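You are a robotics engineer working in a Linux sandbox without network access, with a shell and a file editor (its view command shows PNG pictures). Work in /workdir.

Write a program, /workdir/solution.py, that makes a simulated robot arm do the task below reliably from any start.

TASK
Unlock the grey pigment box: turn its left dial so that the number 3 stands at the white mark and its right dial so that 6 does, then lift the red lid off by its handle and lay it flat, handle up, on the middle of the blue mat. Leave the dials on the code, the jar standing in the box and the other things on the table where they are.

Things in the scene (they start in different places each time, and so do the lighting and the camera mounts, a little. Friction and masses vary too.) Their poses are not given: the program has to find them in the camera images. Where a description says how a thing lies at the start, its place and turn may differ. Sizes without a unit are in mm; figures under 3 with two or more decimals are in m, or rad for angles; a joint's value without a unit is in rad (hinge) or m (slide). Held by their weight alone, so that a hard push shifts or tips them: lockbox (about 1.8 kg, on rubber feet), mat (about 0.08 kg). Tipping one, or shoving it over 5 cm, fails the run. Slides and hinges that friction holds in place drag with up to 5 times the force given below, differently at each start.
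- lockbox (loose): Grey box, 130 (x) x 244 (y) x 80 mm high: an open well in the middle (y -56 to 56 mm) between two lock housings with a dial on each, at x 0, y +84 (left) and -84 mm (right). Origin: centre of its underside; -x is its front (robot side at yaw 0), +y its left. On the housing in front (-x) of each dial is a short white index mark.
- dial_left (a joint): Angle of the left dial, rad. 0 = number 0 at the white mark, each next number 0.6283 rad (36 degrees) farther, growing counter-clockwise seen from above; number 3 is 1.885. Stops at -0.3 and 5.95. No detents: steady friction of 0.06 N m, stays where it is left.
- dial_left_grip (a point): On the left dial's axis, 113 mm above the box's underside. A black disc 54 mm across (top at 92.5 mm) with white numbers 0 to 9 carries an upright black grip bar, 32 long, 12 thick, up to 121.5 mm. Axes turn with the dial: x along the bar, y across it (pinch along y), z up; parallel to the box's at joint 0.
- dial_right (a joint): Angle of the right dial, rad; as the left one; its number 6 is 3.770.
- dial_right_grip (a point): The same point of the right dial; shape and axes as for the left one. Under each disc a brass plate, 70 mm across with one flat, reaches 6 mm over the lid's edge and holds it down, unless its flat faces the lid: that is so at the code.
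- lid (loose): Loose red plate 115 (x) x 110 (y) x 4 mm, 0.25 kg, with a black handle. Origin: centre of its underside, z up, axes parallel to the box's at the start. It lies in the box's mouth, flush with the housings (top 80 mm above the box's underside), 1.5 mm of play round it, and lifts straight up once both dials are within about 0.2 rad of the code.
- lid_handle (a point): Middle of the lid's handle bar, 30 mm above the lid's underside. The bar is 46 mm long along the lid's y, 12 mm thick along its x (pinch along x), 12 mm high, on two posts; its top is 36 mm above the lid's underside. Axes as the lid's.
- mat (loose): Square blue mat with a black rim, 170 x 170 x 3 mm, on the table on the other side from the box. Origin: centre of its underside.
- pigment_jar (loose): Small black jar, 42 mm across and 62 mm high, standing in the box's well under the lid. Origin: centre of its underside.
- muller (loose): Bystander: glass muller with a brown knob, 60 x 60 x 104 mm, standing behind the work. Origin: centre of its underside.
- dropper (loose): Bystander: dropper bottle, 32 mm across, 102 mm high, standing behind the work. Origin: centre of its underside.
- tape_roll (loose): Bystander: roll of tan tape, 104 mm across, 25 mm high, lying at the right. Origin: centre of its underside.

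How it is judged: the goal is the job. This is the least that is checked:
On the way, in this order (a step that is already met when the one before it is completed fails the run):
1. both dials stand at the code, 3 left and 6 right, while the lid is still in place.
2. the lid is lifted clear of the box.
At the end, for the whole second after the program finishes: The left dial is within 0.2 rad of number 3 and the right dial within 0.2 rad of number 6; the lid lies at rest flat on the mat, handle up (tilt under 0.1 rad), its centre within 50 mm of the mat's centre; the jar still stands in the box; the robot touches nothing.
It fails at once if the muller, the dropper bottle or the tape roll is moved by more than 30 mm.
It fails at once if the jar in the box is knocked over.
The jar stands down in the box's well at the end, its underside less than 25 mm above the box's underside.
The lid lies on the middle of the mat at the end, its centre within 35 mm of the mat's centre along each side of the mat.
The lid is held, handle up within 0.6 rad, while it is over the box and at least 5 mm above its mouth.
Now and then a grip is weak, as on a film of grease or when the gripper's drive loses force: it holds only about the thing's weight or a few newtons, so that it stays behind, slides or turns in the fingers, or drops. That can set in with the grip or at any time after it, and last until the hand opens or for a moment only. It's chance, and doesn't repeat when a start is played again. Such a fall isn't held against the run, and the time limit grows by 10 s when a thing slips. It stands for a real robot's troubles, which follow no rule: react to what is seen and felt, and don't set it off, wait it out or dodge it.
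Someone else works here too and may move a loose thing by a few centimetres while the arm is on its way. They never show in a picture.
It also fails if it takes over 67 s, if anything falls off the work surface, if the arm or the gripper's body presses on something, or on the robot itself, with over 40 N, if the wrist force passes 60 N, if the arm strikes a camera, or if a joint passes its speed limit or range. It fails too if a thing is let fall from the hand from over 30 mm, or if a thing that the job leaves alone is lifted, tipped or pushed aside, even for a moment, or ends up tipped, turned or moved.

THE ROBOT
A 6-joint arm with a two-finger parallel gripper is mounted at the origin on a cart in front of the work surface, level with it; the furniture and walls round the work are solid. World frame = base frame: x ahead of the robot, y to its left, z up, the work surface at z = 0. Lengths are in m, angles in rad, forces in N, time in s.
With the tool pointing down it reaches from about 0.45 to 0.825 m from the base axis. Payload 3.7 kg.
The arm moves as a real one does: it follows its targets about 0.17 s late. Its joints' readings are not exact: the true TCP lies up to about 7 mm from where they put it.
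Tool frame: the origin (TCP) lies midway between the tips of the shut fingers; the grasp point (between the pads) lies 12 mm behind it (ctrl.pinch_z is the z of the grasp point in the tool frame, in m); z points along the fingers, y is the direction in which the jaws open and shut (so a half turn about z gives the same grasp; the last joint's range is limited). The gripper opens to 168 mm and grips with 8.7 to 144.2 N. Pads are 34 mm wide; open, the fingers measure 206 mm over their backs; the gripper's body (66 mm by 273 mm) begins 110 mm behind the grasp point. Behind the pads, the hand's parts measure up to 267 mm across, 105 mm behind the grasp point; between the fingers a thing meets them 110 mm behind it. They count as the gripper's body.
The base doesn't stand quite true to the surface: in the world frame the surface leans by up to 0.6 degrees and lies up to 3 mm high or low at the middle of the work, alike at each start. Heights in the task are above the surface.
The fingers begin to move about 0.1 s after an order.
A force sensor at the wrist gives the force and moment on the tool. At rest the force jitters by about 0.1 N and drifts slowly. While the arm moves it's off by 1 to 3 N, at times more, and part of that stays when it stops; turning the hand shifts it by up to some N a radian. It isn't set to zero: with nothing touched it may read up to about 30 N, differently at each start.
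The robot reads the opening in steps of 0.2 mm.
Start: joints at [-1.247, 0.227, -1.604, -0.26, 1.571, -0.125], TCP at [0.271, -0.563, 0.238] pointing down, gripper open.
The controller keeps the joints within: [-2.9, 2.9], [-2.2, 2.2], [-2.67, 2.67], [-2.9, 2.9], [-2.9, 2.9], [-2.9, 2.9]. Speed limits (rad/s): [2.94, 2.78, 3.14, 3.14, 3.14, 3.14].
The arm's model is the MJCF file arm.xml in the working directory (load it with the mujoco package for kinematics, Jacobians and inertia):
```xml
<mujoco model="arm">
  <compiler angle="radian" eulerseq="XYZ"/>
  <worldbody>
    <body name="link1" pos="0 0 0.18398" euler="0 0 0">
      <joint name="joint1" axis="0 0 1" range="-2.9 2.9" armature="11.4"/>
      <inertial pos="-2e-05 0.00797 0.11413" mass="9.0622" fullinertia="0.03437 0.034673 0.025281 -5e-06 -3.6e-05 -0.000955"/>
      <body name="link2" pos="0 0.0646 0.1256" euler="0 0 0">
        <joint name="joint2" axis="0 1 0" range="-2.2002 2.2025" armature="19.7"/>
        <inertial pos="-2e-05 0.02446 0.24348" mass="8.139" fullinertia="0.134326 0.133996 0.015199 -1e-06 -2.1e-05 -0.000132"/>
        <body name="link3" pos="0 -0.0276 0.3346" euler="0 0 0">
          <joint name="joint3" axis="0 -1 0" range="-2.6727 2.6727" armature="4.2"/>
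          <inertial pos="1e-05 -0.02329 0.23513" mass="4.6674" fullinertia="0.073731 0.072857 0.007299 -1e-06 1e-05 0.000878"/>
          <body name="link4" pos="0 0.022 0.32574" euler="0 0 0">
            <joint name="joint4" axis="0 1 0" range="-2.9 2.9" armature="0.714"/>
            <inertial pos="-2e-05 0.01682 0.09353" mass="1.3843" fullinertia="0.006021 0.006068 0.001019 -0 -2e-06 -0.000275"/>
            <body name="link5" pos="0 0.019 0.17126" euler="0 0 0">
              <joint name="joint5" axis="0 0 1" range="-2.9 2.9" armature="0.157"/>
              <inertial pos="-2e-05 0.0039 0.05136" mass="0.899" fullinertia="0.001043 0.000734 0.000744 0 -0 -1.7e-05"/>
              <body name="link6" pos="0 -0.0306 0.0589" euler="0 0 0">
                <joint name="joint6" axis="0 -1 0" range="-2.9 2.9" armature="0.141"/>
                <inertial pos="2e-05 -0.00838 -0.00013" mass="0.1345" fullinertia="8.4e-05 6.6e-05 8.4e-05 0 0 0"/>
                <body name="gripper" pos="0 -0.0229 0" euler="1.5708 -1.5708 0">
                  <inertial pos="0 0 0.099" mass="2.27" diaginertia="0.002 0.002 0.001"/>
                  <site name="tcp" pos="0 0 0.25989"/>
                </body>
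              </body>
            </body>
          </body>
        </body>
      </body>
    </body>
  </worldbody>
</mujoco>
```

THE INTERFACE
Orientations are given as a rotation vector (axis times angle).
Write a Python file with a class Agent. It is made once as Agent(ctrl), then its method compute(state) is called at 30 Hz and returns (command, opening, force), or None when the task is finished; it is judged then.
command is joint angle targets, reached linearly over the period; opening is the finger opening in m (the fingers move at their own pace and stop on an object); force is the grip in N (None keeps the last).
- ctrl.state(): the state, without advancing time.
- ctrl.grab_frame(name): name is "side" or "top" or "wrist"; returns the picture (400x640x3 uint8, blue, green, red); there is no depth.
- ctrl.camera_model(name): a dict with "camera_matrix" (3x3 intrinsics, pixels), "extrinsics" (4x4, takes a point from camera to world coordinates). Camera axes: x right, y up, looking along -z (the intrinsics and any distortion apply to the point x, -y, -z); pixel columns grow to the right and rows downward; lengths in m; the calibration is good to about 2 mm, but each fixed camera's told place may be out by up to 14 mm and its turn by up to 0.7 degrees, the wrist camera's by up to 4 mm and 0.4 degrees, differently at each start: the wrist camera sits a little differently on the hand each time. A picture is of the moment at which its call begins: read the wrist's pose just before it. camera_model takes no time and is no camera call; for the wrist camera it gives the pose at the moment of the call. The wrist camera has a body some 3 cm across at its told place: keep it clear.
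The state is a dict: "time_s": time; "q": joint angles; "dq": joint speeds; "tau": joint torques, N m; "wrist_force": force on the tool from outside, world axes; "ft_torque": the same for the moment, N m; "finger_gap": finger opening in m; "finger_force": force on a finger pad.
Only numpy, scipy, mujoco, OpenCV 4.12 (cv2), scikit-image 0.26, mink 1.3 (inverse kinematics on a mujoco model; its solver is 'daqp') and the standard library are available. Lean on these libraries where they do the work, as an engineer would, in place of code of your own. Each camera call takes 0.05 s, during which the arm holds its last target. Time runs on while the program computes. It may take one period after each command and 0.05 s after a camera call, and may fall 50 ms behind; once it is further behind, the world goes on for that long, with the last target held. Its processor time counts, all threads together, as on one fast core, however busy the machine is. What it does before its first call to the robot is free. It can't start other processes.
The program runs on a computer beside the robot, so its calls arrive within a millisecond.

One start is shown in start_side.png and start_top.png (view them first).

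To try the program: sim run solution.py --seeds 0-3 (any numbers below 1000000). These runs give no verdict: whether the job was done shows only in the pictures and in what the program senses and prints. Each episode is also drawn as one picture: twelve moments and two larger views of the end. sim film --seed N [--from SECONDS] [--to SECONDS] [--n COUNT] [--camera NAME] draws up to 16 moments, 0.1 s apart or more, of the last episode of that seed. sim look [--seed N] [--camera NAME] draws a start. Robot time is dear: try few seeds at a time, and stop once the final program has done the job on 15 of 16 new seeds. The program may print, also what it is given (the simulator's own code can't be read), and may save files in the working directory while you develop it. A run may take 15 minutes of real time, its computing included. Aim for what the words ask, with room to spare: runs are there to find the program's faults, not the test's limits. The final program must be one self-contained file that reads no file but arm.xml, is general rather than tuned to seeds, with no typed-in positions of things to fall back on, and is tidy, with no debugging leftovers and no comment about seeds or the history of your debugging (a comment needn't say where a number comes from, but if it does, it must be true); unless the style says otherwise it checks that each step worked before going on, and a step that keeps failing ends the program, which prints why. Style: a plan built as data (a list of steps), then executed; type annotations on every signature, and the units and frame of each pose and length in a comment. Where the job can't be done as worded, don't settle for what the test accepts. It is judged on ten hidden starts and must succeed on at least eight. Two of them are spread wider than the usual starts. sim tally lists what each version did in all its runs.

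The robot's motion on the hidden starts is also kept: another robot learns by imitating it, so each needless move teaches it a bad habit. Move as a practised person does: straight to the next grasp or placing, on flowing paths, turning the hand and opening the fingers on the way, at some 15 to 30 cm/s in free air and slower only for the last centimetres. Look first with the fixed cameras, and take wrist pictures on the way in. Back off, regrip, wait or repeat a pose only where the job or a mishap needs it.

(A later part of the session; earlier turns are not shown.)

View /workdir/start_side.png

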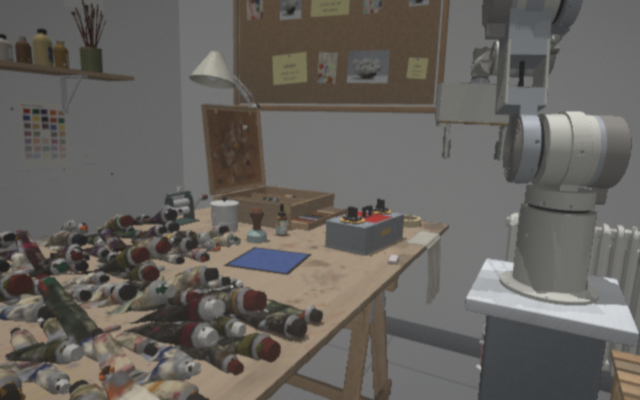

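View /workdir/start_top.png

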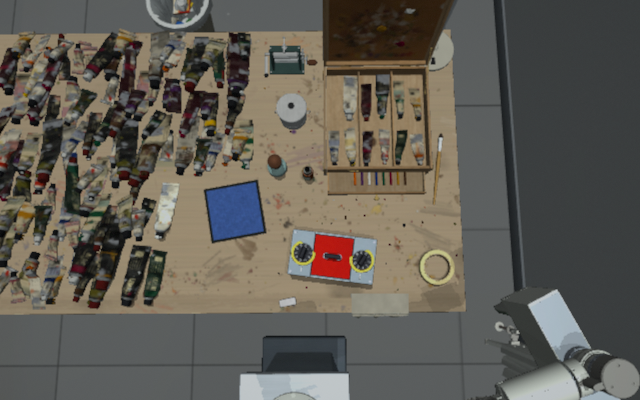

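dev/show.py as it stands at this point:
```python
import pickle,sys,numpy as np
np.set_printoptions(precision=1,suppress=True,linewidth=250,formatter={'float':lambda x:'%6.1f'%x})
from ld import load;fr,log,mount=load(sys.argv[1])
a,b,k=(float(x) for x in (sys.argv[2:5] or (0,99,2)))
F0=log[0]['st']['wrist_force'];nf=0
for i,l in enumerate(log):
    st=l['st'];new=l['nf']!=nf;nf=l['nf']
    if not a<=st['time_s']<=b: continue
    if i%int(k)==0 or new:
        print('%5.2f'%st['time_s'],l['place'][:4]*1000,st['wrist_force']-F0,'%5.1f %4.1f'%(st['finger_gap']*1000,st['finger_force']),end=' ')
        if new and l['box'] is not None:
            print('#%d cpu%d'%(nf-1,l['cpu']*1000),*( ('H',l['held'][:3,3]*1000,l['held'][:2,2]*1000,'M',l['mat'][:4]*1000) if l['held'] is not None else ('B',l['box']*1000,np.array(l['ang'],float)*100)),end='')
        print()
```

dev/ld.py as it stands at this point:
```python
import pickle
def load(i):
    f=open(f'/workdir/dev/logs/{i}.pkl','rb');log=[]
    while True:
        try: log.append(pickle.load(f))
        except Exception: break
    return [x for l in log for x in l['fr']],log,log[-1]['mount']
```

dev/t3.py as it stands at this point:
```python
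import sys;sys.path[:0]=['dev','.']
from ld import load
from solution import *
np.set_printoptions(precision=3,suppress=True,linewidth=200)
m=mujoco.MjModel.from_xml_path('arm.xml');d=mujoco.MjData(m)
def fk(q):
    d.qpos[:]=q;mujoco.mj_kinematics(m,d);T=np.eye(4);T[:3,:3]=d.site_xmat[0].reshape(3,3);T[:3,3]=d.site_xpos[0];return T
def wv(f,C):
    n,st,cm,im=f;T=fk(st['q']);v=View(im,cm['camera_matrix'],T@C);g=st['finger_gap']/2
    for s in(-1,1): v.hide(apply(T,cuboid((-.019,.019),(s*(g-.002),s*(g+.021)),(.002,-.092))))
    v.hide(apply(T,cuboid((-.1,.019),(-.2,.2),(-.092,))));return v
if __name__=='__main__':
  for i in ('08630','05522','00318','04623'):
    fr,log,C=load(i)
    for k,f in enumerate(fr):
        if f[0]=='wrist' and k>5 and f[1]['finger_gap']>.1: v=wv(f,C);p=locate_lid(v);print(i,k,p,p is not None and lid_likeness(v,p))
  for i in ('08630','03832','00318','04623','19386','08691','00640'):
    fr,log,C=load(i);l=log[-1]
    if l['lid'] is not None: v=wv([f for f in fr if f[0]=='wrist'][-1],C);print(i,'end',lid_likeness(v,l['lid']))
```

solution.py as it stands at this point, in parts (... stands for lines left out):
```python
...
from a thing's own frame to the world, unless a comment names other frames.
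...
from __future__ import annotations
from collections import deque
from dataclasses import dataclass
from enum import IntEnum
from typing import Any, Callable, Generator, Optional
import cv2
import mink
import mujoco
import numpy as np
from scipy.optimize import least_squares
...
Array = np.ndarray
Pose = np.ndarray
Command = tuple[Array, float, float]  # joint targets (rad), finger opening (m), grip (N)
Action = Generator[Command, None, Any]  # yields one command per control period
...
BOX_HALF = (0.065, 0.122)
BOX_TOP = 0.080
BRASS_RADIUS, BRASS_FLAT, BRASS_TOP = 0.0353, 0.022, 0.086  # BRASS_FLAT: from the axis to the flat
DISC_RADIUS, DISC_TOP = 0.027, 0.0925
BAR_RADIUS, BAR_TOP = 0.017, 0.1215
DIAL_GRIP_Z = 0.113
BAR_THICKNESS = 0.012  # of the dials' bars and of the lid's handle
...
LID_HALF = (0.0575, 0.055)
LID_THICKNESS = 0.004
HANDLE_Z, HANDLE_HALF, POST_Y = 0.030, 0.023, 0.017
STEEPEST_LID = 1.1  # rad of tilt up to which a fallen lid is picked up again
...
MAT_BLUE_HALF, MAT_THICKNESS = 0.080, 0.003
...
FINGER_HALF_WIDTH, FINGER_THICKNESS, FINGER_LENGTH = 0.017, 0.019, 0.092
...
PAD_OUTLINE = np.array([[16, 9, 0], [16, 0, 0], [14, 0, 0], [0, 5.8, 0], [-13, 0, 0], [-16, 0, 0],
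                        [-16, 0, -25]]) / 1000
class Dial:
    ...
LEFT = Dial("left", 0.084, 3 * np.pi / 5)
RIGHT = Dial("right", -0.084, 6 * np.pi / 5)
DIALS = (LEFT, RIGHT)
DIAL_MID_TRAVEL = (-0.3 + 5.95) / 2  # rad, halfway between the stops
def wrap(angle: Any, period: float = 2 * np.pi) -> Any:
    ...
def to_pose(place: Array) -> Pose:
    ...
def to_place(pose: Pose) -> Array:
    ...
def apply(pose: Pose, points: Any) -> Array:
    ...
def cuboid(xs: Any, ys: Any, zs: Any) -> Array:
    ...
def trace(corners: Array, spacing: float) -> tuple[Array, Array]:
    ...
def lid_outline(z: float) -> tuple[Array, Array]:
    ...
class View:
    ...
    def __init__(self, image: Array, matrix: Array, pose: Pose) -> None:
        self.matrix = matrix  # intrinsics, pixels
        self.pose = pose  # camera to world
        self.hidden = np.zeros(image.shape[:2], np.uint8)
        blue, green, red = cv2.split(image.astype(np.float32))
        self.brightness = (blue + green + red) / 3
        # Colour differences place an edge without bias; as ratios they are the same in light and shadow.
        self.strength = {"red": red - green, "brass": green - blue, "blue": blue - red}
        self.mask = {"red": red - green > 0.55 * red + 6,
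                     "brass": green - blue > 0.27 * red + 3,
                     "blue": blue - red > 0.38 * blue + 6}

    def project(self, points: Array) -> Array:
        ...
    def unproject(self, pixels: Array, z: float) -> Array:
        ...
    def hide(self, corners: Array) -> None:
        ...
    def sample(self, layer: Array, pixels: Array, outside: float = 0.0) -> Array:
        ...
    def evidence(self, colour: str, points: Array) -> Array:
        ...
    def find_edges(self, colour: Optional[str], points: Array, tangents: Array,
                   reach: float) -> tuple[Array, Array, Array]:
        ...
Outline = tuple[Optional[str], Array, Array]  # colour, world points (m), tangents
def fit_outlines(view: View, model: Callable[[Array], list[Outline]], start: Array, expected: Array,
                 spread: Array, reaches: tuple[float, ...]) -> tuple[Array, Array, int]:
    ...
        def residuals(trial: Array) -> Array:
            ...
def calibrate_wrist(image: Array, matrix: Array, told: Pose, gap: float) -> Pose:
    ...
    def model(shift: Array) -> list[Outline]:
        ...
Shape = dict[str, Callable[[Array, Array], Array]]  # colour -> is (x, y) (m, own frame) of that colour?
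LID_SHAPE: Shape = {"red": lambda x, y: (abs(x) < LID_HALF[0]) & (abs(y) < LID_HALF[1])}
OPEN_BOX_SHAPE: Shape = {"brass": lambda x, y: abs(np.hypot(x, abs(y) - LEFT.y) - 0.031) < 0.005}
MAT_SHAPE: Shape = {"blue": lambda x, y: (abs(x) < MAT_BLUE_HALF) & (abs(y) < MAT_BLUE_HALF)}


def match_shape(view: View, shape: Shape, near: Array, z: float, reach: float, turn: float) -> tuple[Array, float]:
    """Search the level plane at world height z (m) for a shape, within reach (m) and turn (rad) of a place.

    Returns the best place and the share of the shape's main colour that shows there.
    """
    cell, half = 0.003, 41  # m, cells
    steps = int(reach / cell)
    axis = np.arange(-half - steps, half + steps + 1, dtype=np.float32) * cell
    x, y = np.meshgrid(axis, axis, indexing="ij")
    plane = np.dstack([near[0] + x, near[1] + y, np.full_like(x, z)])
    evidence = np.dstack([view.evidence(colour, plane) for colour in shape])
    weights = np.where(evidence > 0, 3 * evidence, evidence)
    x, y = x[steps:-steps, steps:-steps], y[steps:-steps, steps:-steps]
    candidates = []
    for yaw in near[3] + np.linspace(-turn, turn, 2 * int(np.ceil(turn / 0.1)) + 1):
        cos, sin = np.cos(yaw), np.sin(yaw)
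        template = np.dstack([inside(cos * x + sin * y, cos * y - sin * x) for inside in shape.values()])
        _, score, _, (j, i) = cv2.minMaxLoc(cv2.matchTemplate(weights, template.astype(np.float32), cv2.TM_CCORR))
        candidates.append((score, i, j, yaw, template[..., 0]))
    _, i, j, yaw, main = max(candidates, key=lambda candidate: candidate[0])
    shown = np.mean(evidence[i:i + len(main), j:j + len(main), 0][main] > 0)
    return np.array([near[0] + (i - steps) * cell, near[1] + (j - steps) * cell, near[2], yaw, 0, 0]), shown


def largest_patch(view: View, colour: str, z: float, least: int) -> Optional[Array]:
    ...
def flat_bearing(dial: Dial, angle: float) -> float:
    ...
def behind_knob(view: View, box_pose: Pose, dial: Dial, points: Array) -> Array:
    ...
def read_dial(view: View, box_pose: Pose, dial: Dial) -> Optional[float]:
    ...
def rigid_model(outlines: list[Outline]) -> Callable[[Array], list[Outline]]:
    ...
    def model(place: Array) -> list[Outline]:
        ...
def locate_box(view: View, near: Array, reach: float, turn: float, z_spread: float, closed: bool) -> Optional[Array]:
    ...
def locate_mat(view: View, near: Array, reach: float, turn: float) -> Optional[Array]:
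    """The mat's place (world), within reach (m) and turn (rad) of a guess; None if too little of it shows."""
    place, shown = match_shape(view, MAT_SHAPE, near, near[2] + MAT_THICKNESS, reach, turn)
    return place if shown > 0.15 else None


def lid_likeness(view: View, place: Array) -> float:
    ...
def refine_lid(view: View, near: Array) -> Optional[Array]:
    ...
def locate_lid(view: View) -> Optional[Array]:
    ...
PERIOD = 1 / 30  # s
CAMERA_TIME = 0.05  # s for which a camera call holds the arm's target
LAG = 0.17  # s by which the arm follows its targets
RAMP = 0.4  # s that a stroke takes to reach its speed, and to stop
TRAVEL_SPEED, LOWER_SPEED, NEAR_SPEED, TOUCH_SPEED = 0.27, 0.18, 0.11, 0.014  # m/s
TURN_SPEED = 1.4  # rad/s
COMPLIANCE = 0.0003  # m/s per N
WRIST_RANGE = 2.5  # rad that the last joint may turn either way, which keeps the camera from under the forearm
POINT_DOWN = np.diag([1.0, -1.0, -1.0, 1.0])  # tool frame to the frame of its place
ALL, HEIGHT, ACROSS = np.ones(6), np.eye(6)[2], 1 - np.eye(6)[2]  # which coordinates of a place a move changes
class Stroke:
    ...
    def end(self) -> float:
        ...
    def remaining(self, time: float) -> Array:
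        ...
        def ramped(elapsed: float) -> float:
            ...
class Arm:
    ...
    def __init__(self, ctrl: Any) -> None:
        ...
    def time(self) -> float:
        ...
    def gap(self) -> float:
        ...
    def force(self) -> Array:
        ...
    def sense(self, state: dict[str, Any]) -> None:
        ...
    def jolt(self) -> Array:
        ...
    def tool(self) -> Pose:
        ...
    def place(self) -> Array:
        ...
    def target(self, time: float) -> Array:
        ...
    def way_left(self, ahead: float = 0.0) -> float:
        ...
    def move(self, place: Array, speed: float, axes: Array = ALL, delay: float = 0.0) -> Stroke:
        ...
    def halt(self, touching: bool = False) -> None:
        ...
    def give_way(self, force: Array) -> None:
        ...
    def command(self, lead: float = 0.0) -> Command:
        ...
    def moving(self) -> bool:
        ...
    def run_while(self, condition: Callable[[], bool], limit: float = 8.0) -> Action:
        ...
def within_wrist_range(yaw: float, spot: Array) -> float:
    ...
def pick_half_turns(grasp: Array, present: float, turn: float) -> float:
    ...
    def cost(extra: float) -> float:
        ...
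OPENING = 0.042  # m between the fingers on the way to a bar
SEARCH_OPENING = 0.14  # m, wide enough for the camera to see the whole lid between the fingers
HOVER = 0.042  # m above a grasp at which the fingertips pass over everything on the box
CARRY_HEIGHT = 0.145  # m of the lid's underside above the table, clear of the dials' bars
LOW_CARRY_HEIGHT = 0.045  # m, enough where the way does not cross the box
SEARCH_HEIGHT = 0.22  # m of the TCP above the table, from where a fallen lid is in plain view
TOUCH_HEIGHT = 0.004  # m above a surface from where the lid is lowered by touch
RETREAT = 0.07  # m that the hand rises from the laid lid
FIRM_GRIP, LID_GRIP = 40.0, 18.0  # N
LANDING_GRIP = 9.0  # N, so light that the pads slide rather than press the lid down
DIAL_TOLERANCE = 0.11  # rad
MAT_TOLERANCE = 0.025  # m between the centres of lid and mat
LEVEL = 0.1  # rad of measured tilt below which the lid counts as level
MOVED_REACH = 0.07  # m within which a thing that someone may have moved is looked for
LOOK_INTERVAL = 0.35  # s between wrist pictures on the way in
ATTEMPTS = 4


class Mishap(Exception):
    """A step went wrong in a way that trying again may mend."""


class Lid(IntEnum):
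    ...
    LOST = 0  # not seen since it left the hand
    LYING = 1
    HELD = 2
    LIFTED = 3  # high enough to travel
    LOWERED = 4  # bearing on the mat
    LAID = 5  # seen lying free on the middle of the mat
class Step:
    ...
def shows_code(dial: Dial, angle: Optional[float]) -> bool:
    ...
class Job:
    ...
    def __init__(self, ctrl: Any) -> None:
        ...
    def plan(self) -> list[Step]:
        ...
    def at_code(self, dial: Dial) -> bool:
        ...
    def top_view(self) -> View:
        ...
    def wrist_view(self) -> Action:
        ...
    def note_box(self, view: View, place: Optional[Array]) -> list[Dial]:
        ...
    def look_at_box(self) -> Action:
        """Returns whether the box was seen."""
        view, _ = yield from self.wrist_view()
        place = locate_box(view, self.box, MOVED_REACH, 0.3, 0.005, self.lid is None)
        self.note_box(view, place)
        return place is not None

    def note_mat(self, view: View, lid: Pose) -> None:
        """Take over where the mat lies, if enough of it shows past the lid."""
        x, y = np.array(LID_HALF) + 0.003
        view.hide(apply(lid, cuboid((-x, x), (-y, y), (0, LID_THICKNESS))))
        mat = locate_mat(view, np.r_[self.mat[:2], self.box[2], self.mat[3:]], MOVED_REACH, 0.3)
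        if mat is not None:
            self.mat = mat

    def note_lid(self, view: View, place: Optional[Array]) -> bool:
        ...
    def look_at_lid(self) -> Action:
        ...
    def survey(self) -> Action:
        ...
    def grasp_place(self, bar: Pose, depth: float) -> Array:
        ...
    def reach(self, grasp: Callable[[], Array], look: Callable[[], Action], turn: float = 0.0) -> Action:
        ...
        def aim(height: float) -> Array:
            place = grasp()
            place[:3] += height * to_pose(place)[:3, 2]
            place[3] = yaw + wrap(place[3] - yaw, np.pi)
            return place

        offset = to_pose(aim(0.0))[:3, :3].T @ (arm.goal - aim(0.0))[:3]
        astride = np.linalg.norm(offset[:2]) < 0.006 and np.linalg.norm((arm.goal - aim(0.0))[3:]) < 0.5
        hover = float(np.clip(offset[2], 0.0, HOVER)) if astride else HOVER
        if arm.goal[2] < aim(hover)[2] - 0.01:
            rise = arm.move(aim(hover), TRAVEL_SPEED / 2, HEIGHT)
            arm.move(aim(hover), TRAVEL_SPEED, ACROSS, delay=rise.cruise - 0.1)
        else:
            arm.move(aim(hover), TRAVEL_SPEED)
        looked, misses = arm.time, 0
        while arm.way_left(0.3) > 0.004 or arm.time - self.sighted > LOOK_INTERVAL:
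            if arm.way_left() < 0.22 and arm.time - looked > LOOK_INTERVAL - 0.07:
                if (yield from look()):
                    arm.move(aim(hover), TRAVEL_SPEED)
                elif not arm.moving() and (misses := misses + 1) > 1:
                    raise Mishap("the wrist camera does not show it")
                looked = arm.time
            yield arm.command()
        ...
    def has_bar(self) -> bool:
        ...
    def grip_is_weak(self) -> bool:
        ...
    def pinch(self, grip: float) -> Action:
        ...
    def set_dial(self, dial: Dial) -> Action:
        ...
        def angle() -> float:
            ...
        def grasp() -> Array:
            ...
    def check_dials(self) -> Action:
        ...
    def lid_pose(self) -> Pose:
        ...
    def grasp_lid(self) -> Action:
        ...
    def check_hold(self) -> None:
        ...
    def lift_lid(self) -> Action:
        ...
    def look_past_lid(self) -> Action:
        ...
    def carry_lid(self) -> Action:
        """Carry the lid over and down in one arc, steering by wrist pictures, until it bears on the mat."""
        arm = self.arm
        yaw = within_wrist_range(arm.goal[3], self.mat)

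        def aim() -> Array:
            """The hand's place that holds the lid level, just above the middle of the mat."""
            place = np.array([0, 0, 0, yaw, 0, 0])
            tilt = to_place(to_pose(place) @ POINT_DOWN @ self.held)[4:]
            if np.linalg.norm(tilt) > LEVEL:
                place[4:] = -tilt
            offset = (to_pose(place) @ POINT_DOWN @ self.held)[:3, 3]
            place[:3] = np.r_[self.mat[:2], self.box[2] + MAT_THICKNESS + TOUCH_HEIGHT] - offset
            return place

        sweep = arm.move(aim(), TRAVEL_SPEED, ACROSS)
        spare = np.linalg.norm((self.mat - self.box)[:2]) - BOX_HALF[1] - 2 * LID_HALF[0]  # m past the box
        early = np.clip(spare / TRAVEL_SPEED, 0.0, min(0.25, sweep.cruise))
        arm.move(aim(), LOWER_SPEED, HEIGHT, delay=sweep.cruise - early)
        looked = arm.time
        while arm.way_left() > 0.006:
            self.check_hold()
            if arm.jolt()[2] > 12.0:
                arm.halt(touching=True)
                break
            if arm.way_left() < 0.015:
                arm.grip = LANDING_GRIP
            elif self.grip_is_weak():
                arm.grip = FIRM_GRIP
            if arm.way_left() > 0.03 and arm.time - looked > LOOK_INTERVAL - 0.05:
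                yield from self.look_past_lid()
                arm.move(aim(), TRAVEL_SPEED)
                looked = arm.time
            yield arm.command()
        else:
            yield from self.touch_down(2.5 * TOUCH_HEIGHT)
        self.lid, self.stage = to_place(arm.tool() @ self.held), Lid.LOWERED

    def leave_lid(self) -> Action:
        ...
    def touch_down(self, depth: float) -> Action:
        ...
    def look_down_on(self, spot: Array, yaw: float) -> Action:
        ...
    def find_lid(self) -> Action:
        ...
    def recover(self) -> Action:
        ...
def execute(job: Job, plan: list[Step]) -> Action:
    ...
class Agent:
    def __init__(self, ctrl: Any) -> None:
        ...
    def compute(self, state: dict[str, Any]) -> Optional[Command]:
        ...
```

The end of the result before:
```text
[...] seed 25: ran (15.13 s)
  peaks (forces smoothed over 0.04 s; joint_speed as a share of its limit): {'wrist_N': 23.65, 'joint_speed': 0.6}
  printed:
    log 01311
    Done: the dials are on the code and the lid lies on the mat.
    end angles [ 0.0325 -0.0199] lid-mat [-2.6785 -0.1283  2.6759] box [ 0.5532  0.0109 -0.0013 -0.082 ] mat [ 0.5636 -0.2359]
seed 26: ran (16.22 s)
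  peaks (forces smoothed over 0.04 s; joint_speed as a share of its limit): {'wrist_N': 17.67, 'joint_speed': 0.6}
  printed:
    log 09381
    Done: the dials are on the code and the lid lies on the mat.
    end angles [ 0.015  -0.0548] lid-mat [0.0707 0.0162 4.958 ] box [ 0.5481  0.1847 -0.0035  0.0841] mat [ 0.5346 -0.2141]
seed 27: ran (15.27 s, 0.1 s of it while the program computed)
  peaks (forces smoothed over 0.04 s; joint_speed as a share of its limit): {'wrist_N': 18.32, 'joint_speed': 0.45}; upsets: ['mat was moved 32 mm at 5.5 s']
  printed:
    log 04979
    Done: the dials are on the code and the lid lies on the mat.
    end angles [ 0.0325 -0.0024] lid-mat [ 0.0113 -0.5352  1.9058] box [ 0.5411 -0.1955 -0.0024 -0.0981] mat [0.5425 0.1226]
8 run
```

```bash
cd /workdir; python dev/show.py 18422 9.7 18 4; python - <<'E'
import sys;sys.path.insert(0,'dev')
from ld import load;import cv2,numpy as np
fr,log,_=load('18422');ims=[f[3] for f in fr if f[1]['time_s']>9.7][:9]
cv2.imwrite('dev/a.png',np.vstack([np.hstack(ims[i:i+3]) for i in (0,3,6)]))
E
```

View /workdir/dev/a.png

```text
 9.74 [ 555.1 -147.8   90.9 -1571.3] [   0.6    0.6    1.7]  12.0 18.0 
 9.88 [ 553.7 -147.3   91.1 -1571.3] [   0.7   -0.6   -3.6]  12.0 18.0 
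10.01 [ 553.3 -147.1   98.3 -1571.4] [   0.2    0.1   -3.4]  12.0 18.0 
10.14 [ 554.0 -147.4  112.5 -1571.4] [  -0.5    0.0   -2.7]  12.0 18.0 
10.22 [ 554.4 -147.6  122.3 -1571.4] [   0.8   -0.4   -2.4]  12.0 18.0 #12 cpu42 H [   0.2   -0.1   17.8] [   3.4    1.0] M [ 506.0   83.1    0.0  294.5]
10.32 [ 554.8 -147.8  133.7 -1571.4] [   0.8   -0.7   -1.5]  12.0 18.0 
10.46 [ 554.1 -146.6  146.8 -1572.9] [   0.5   -1.5   -0.9]  12.0 18.0 
10.61 [ 552.0 -133.1  157.1 -1575.5] [   0.5   -3.1    0.0]  12.0 18.0 #13 cpu36 H [   0.2   -0.2   17.8] [   1.5   -9.0] M [ 506.0   83.1    0.0  294.5]
10.64 [ 550.6 -126.7  158.0 -1575.7] [   0.0   -0.7   -2.0]  12.0 18.0 
10.78 [ 544.1  -96.6  159.2 -1572.7] [   1.5    0.4   -1.5]  12.0 18.0 
10.91 [ 536.3  -61.0  159.2 -1570.6] [   0.4    0.8   -2.1]  12.0 18.0 
10.99 [ 531.7  -38.7  159.4 -1570.5] [   1.0   -2.2   -2.9]  12.0 18.0 #14 cpu42 H [  -0.0   -0.1   17.6] [  12.6  -14.0] M [ 506.0   83.1    0.0  294.5]
11.09 [ 526.2  -12.2  159.6 -1568.5] [  -0.5   -0.8   -3.1]  12.0 18.0 
11.22 [ 518.8   22.3  159.5 -1570.0] [  -0.5    0.8   -0.7]  12.0 18.0 
11.38 [ 511.7   58.8  157.7 -1567.6] [   0.2    0.6    0.0]  12.0 18.0 #15 cpu34 H [   0.1   -0.0   17.6] [   5.8  -14.8] M [ 506.0   83.1    0.0  294.5]
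11.41 [ 510.6   65.4  156.2 -1567.0] [   0.6    0.9    0.2]  12.0 18.0 
11.54 [ 508.0   80.8  144.4 -1565.3] [   0.1    0.5    0.2]  12.0 18.0 
11.68 [ 506.7   84.3  121.8 -1567.3] [   0.3    0.8   -1.7]  12.0 18.0 
11.76 [ 506.4   84.4  106.3 -1568.7] [  -0.4    0.3   -1.8]  12.0 18.0 #16 cpu40 H [   0.2    0.2   17.4] [   5.9    2.5] M [ 506.0   83.1    0.0  294.5]
11.86 [ 505.5   84.3   87.4 -1569.4] [  -0.7    2.4   -3.6]  12.0 18.0 
11.99 [ 506.4   84.4   64.5 -1569.7] [  -0.2   -0.2   -2.2]  12.0 18.0 
12.12 [ 505.3   84.3   41.2 -1569.8] [   1.1    0.4   -3.2]  12.0  9.0 
12.26 [ 503.9   84.3   25.6 -1569.9] [  -0.1   -0.0   -3.7]  12.0  9.0 
12.39 [ 505.1   84.3   22.0 -1569.9] [  -0.2    0.3   -2.7]  12.0  9.0 
12.53 [ 507.1   84.2   22.7 -1570.2] [  -0.5    0.1   -2.2]  12.0  9.0 
12.66 [ 507.0   83.7   20.6 -1571.1] [  -0.1    0.1   -1.9]  12.0  9.0 
12.79 [ 506.4   83.5   17.6 -1571.6] [   0.8    1.0   -0.2]  12.0  9.0 
12.93 [ 506.7   83.4   16.3 -1571.7] [  -7.1   -0.1   16.7]  12.0  9.0 
13.06 [ 506.5   83.4   16.6 -1571.7] [   0.4    0.6    0.3]  26.4  0.0 
13.19 [ 505.3   83.4   18.2 -1571.7] [   0.2   -0.0   -1.1]  40.5  0.0 
13.32 [ 504.0   83.4   27.4 -1571.7] [  -0.3    0.2   -1.3]  41.9  0.0 
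13.46 [ 505.1   83.4   47.8 -1571.7] [   0.4   -0.8    0.6]  42.1  0.0 
13.59 [ 507.2   83.4   71.1 -1571.7] [   0.2    0.6    1.7]  42.1  0.0 
13.71 [ 508.1   83.4   84.3 -1571.7] [   0.3   -0.2    1.9]  42.1  0.0 #17 cpu13 H [   0.2    0.2   17.4] [   5.9    2.5] M [ 506.0   83.1    0.0  294.5]
13.78 [ 507.9   83.4   87.4 -1571.7] [   0.4   -0.3    1.6]  42.1  0.0 
13.91 [ 506.3   83.4   86.8 -1571.7] [   0.1   -0.0   -0.4]  42.1  0.0 
14.04 [ 505.8   83.4   86.2 -1571.7] [   0.1   -0.0    0.2]  42.1  0.0 
14.18 [ 507.8   83.4   84.9 -1571.7] [   0.0    0.2    2.1]  42.1  0.0 
14.32 [ 508.7   83.5   69.7 -1571.2] [  -0.0    1.0    1.8]  42.1  0.0 #18 cpu48 B [ 554.5 -147.2   -2.4   -0.8    8.4    2.1] [ 190.0  375.0]
14.36 [ 508.6   83.5   64.2 -1570.9] [   1.5    0.8    1.0]  42.1  0.0 
14.49 [ 506.2   83.4   42.4 -1570.3] [   1.1    1.2    0.1]  42.1  0.0 
14.62 [ 505.4   83.4   26.7 -1570.0] [   0.4   -0.1   -0.9]  42.1  0.0 
14.76 [ 505.1   83.3   18.2 -1569.6] [   0.5   -0.3   -0.6]  42.1  0.0 
14.89 [ 506.2   83.3   17.2 -1569.3] [  -0.3    0.3    0.3]  36.7  0.0 
15.03 [ 506.9   83.3   17.7 -1569.1] [   0.4    0.0    0.1]  17.6  0.0 
15.16 [ 506.9   83.3   17.8 -1569.1] [   0.6    0.5    0.8]  12.0 18.0 
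15.29 [ 506.8   83.3   17.8 -1569.1] [   1.6    0.5    0.1]  12.0 18.0 
15.47 [ 504.1   83.3   21.6 -1568.9] [  -0.0    0.6   -3.8]  12.0 18.0 #19 cpu38 H [   0.2    0.3   17.2] [  -2.3   17.6] M [ 488.0  110.1   -2.4  294.5]
15.61 [ 505.4   83.3   34.3 -1568.9] [   0.2    0.1   -2.4]  12.0 18.0 
15.74 [ 506.1   85.1   47.9 -1570.8] [   0.6   -2.2    0.0]  12.0 18.0 
15.88 [ 501.5   95.0   49.0 -1570.7] [   0.9    0.7    0.7]  12.0  9.0 
16.01 [ 491.8  106.3   34.4 -1566.9] [  -0.7    1.5   -3.5]  12.0  9.0 
16.14 [ 486.6  110.4   22.3 -1566.0] [  -0.6    1.5   -4.6]  12.0  9.0 
16.27 [ 487.7  110.5   20.7 -1567.8] [   0.2    0.5   -1.8]  12.0  9.0 
16.41 [ 489.2  110.5   21.0 -1568.4] [   0.3   -0.4   -1.4]  12.0  9.0 
16.54 [ 488.8  110.3   18.7 -1568.8] [   0.3   -0.2   -1.8]  12.0  9.0 
16.68 [ 488.9  110.3   16.8 -1568.9] [ -10.6    0.3   17.1]  12.0  9.0 
16.81 [ 488.6  110.3   16.6 -1568.9] [   0.3    0.2   -0.0]  21.6  0.0 
16.94 [ 487.9  110.2   17.7 -1568.9] [   0.7    0.1   -0.9]  39.2  0.0 
17.07 [ 486.2  110.1   24.2 -1569.0] [  -0.6    0.2   -1.4]  41.9  0.0 
17.21 [ 486.8  110.2   42.2 -1568.9] [   0.2    0.8   -0.1]  42.1  0.0 
17.34 [ 488.9  110.3   66.1 -1569.0] [   0.8   -0.3    2.0]  42.1  0.0 
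17.49 [ 490.3  110.4   84.7 -1568.9] [   0.7   -0.4    1.6]  42.1  0.0 #20 cpu13 H [   0.2    0.3   17.2] [  -2.3   17.6] M [ 488.0  110.1   -2.4  294.5]
17.52 [ 490.3  110.4   86.6 -1568.9] [   0.1   -0.1    1.7]  42.1  0.0 
17.66 [ 488.9  110.3   87.6 -1569.0] [   0.3    0.7    0.8]  42.1  0.0
```

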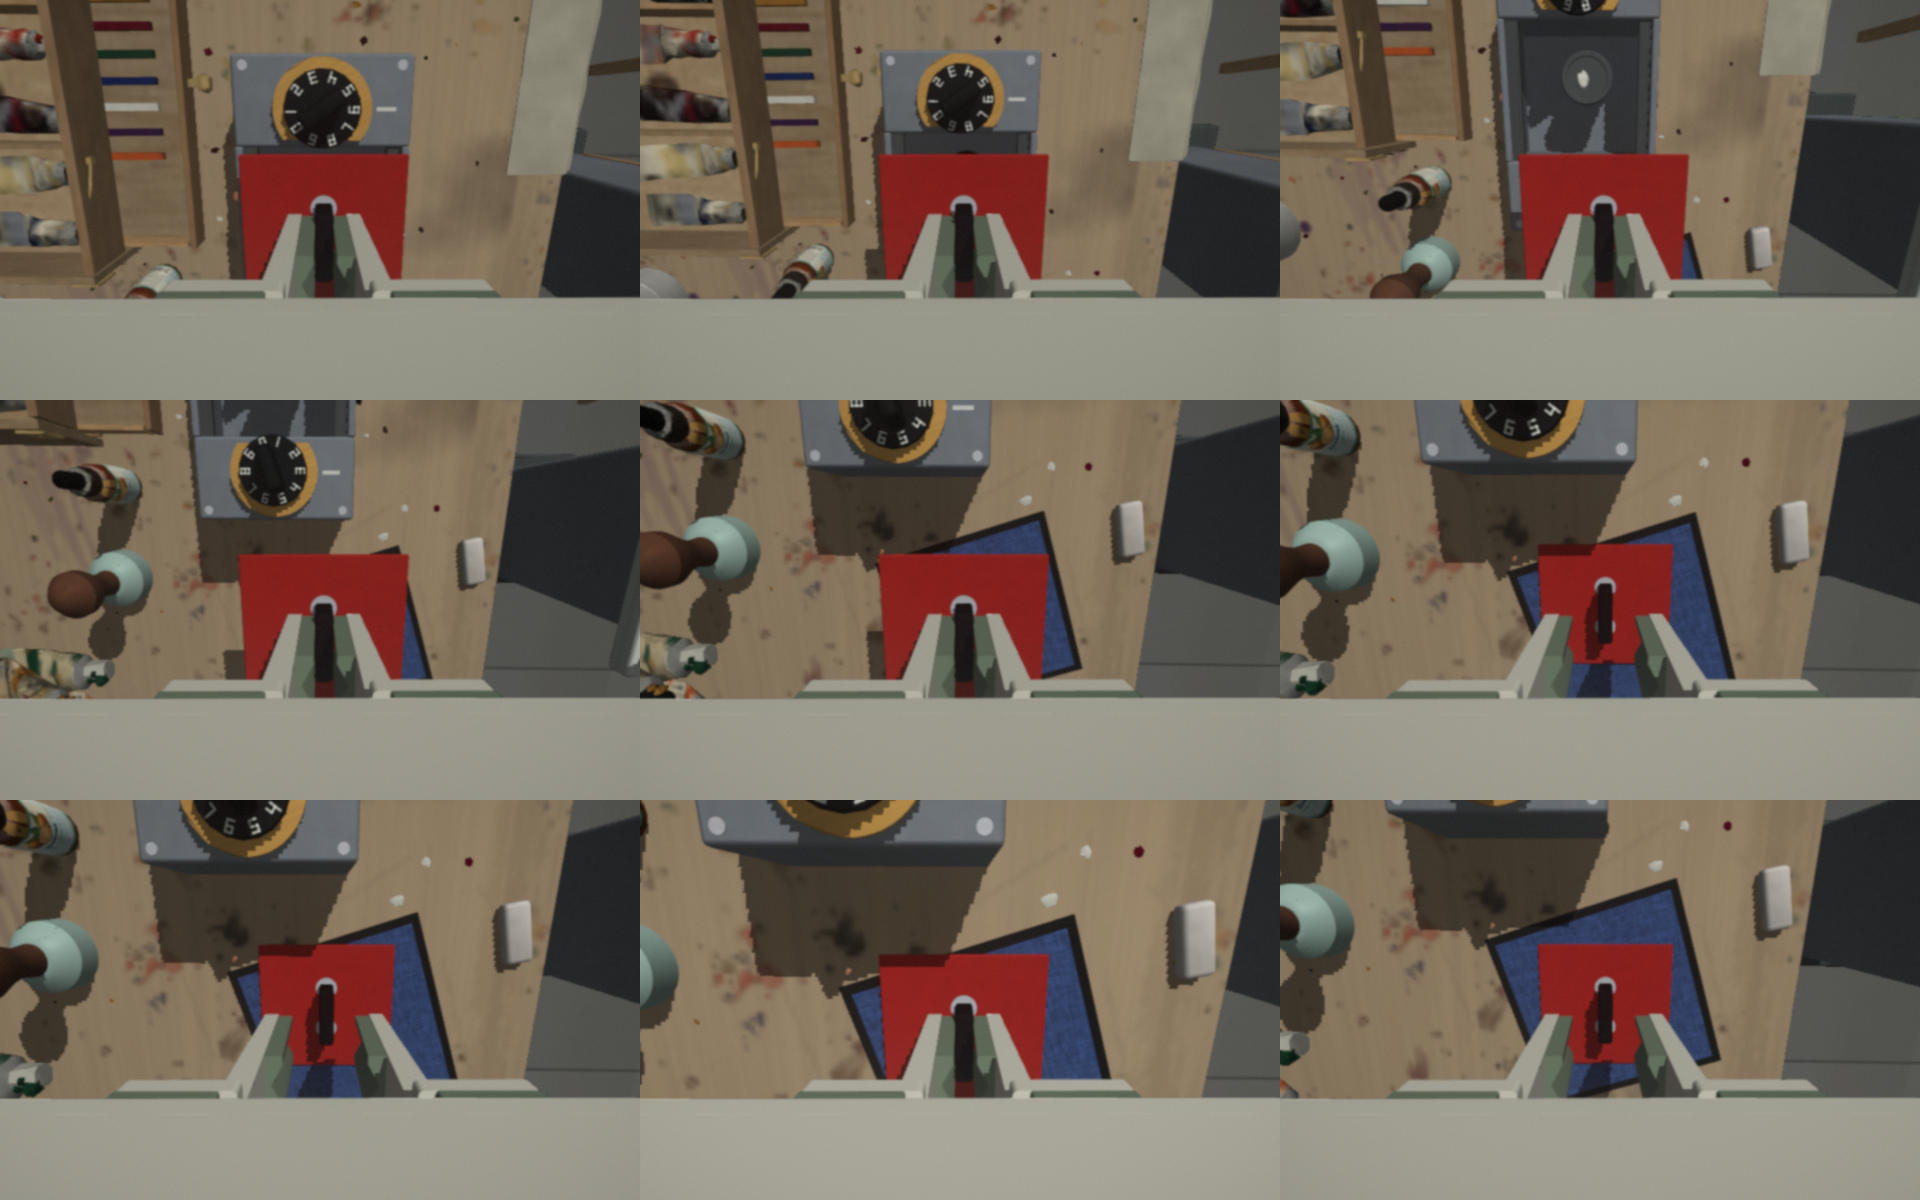

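```bash
cd /workdir; python - <<'E'
s=open('solution.py').read()
def rep(a,b):
    global s
    assert s.count(a)==1,(s.count(a),a);s=s.replace(a,b)
def between(a,b,new):
    global s
    i=s.index(a);j=s.index(b,i);s=s[:i]+new+s[j:]
rep("0.38 * blue + 6","0.38 * blue + 3")
rep("    Returns the best place and the share of the shape's main colour that shows there.","    Where a partial view leaves the place open, the nearest one wins. Returns the place and the share of\n    the shape's main colour that shows there.")
rep("    candidates = []\n","    remoteness = np.hypot(*np.mgrid[-steps:steps + 1, -steps:steps + 1]).astype(np.float32)\n    candidates = []\n")
rep("""        _, score, _, (j, i) = cv2.minMaxLoc(cv2.matchTemplate(weights, template.astype(np.float32), cv2.TM_CCORR))
        candidates.append((score, i, j,""","""        scores = cv2.matchTemplate(weights, template.astype(np.float32), cv2.TM_CCORR)
        _, score, _, (j, i) = cv2.minMaxLoc(scores - remoteness)
        candidates.append((score - 80 * abs(yaw - near[3]), i, j,""")
rep("shown > 0.15","shown > 0.02")
rep("""        self.note_box(view, place)
        return place""","""        self.note_box(view, place)
        if np.count_nonzero(view.mask["blue"]) > 8000:
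            self.note_mat(view, self.lid_pose())
        return place""")
rep("shows past the lid.","shows past the box and the lid (pose, world).")
rep("""        mat = locate_mat(view, np.r_[self.mat[:2], self.box[2], self.mat[3:]], MOVED_REACH, 0.3)""","""        x, y = BOX_HALF
        view.hide(apply(to_pose(self.box), cuboid((-x, x), (-y, y), (0, BOX_TOP))))
        mat = locate_mat(view, np.r_[self.mat[:2], self.box[2], self.mat[3:]], MOVED_REACH, 0.2)""")
rep("""        looked = arm.time
        while arm.way_left() > 0.006:""","""        looks = [way for way in CARRY_LOOKS if way < arm.way_left()]
        while arm.way_left() > 0.006:""")
rep("""            if arm.way_left() > 0.03 and arm.time - looked > LOOK_INTERVAL - 0.05:
""","""            if looks and arm.way_left() < looks[0]:
                looks.pop(0)
""")
rep("""                arm.move(aim(), TRAVEL_SPEED)
                looked = arm.time
""","""                arm.move(aim(), TRAVEL_SPEED)
""")
rep("ATTEMPTS = 4","CARRY_LOOKS = (0.20, 0.11, 0.05)  # m of the way to the mat left at each wrist picture\nATTEMPTS = 4")
open('solution.py','w').write(s)
E
cat > dev/t4.py <<'E'
from t3 import *
import time
rng=np.random.default_rng(0)
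for i in ('18422','10578','07157','22517','03294','01311','09381','04979'):
    fr,log,C=load(i);M=log[-1]['mat'];print(i)
    for l in log:
        if not l['fr'] or l['fr'][-1][0]!='wrist' or l['box'] is None: continue
        f=l['fr'][-1];v=wv(f,C);T=fk(f[1]['q']);nb=np.count_nonzero(v.mask['blue'])
        if l['held'] is None and nb<8000: continue
        x,y=np.array(LID_HALF)+.003
        if l['held'] is not None and l['stage']<4: v.hide(apply(T@l['held'],cuboid((-x,x),(-y,y),(0,.004))))
        elif l['stage']>3: continue
        x,y=BOX_HALF;v.hide(apply(to_pose(l['box']),cuboid((-x,x),(-y,y),(0,.08))));e=[]
        for a in range(0,6):
            t=time.process_time();g=M+np.r_[.035*np.cos(a*1.26)*(a>0),.035*np.sin(a*1.26)*(a>0),0,0,0,0];r=locate_mat(v,g,.07,.2);e.append(-1 if r is None else round(np.linalg.norm((r-M)[:2])*1000))
        print('  t%.1f'%f[1]['time_s'],l['stage'],'z%d'%(T[2,3]*1000),nb,e,'%.3f'%(time.process_time()-t))
E
OMP_NUM_THREADS=1 python dev/t4.py
```

```text
18422
  t4.8 1 z102 8327 [27, 26, 25, 26, 26, 26] 0.008
  t5.2 1 z142 19664 [24, 23, 23, 23, 24, 23] 0.008
  t5.6 1 z143 19575 [3, 1, 2, 1, 4, 4] 0.009
  t10.2 3 z116 321 [-1, -1, -1, -1, -1, -1] 0.007
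  t10.6 3 z154 228 [-1, -1, -1, -1, -1, -1] 0.006
  t10.9 3 z159 261 [-1, -1, -1, -1, -1, -1] 0.005
  t11.3 3 z158 820 [3, 38, 18, 6, 3, 6] 0.005
  t11.7 3 z115 3356 [0, 1, 2, 1, 1, 1] 0.005
  t15.4 3 z19 7196 [0, 1, 2, 1, 1, 1] 0.005
10578
  t2.2 1 z177 19016 [3, 3, 4, 3, 3, 3] 0.006
  t2.6 1 z162 22441 [3, 3, 4, 3, 3, 3] 0.005
  t3.0 1 z148 20693 [6, 6, 4, 6, 6, 6] 0.006
  t3.4 1 z141 18670 [6, 6, 4, 6, 6, 6] 0.006
  t5.7 1 z100 22698 [6, 6, 7, 6, 6, 6] 0.006
  t6.0 1 z101 21830 [6, 6, 4, 6, 6, 6] 0.006
  t6.4 1 z140 21001 [6, 6, 7, 6, 6, 6] 0.006
  t6.9 1 z139 13785 [9, 9, 7, 9, 9, 8] 0.006
  t11.1 3 z116 1337 [6, 6, 7, 6, 6, 7] 0.006
  t11.5 3 z156 4724 [6, 6, 7, 6, 6, 6] 0.006
  t11.9 3 z158 20805 [3, 3, 4, 3, 3, 3] 0.005
  t12.3 3 z157 9429 [0, 1, 2, 1, 1, 1] 0.005
  t12.7 3 z103 6398 [0, 2, 2, 2, 2, 1] 0.005
07157
  t4.5 1 z99 9281 [4, 4, 3, 4, 4, 4] 0.005
  t4.8 1 z101 9788 [4, 4, 3, 4, 4, 4] 0.006
  t5.2 1 z141 17609 [4, 4, 3, 4, 4, 4] 0.005
  t5.7 1 z143 14883 [0, 1, 2, 1, 1, 1] 0.005
  t10.1 3 z116 27 [-1, -1, -1, -1, -1, -1] 0.005
  t10.5 3 z156 23 [-1, -1, -1, -1, -1, -1] 0.005
  t10.9 3 z159 619 [7, 13, 22, 3, 36, 12] 0.006
  t11.3 3 z157 1660 [0, 1, 2, 1, 1, 1] 0.006
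  t11.7 3 z103 7348 [0, 1, 2, 1, 1, 1] 0.006
22517
  t2.3 1 z177 20701 [3, 3, 4, 3, 3, 3] 0.005
  t2.7 1 z163 19176 [3, 3, 4, 3, 3, 3] 0.005
  t3.1 1 z143 18386 [7, 6, 4, 6, 6, 6] 0.005
  t5.0 1 z100 25922 [7, 6, 7, 6, 7, 7] 0.005
  t5.4 1 z101 25768 [7, 6, 7, 6, 7, 6] 0.005
  t5.8 1 z140 21802 [7, 7, 7, 7, 7, 7] 0.006
  t6.2 1 z139 10288 [9, 10, 8, 10, 10, 9] 0.005
  t10.6 3 z116 588 [-1, -1, -1, -1, -1, -1] 0.005
  t10.9 3 z154 2959 [8, 7, 7, 7, 7, 9] 0.006
  t11.3 3 z159 16252 [4, 5, 6, 5, 5, 7] 0.005
  t11.8 3 z158 17206 [3, 4, 4, 4, 4, 4] 0.005
  t12.2 3 z102 6801 [0, 1, 2, 1, 1, 1] 0.005
03294
  t5.2 1 z140 17636 [38, 39, 39, 39, 40, 38] 0.005
  t5.6 1 z142 11644 [3, 2, 2, 2, 2, 2] 0.005
  t9.9 3 z115 0 [-1, -1, -1, -1, -1, -1] 0.005
  t10.3 3 z153 0 [-1, -1, -1, -1, -1, -1] 0.005
  t10.7 3 z160 784 [3, 4, 3, 4, 4, 2] 0.005
  t11.1 3 z158 2508 [0, 2, 2, 2, 2, 2] 0.005
  t11.4 3 z109 14470 [0, 2, 2, 1, 1, 3] 0.006
01311
  t1.7 1 z185 19149 [0, 3, 2, 3, 1, 3] 0.006
  t2.0 1 z169 21702 [4, 3, 2, 3, 3, 3] 0.006
  t2.5 1 z147 24439 [4, 5, 4, 5, 5, 5] 0.006
  t4.7 1 z102 15254 [4, 5, 4, 5, 5, 5] 0.006
  t5.0 1 z103 13624 [7, 5, 4, 5, 5, 5] 0.006
  t5.4 1 z142 16501 [7, 5, 4, 5, 4, 5] 0.005
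  t5.9 1 z142 17573 [7, 7, 6, 7, 7, 7] 0.005
  t10.1 3 z117 1413 [7, 7, 14, 7, 7, 7] 0.006
  t10.5 3 z157 5148 [7, 7, 8, 7, 7, 7] 0.006
  t10.9 3 z161 21278 [4, 5, 6, 5, 5, 5] 0.006
  t11.3 3 z157 10328 [3, 1, 2, 1, 1, 3] 0.006
  t11.7 3 z105 6238 [3, 1, 2, 1, 1, 1] 0.006
09381
  t2.3 1 z177 21133 [0, 1, 3, 1, 1, 1] 0.006
  t2.7 1 z163 19265 [3, 1, 2, 1, 1, 1] 0.005
  t3.1 1 z144 17253 [3, 5, 4, 5, 4, 5] 0.005
  t10.9 3 z115 148 [-1, -1, -1, -1, -1, -1] 0.005
  t11.3 3 z153 112 [-1, -1, -1, -1, -1, -1] 0.005
  t11.7 3 z158 74 [-1, -1, -1, -1, -1, -1] 0.006
  t12.1 3 z159 10901 [4, 7, 6, 7, 5, 7] 0.005
  t12.4 3 z157 21937 [7, 6, 7, 6, 6, 6] 0.005
  t12.8 3 z105 7625 [0, 1, 2, 1, 1, 1] 0.006
04979
  t5.1 1 z141 9890 [35, 34, 33, 34, 33, 34] 0.005
  t5.5 1 z142 21933 [0, 2, 2, 2, 1, 2] 0.006
  t10.1 3 z116 303 [-1, -1, -1, -1, -1, -1] 0.006
  t10.4 3 z154 224 [-1, -1, -1, -1, -1, -1] 0.005
  t10.8 3 z159 320 [-1, -1, -1, -1, -1, -1] 0.005
  t11.2 3 z158 902 [0, 1, 2, 1, 1, 1] 0.005
  t11.7 3 z103 7168 [0, 1, 2, 1, 1, 1] 0.006
```

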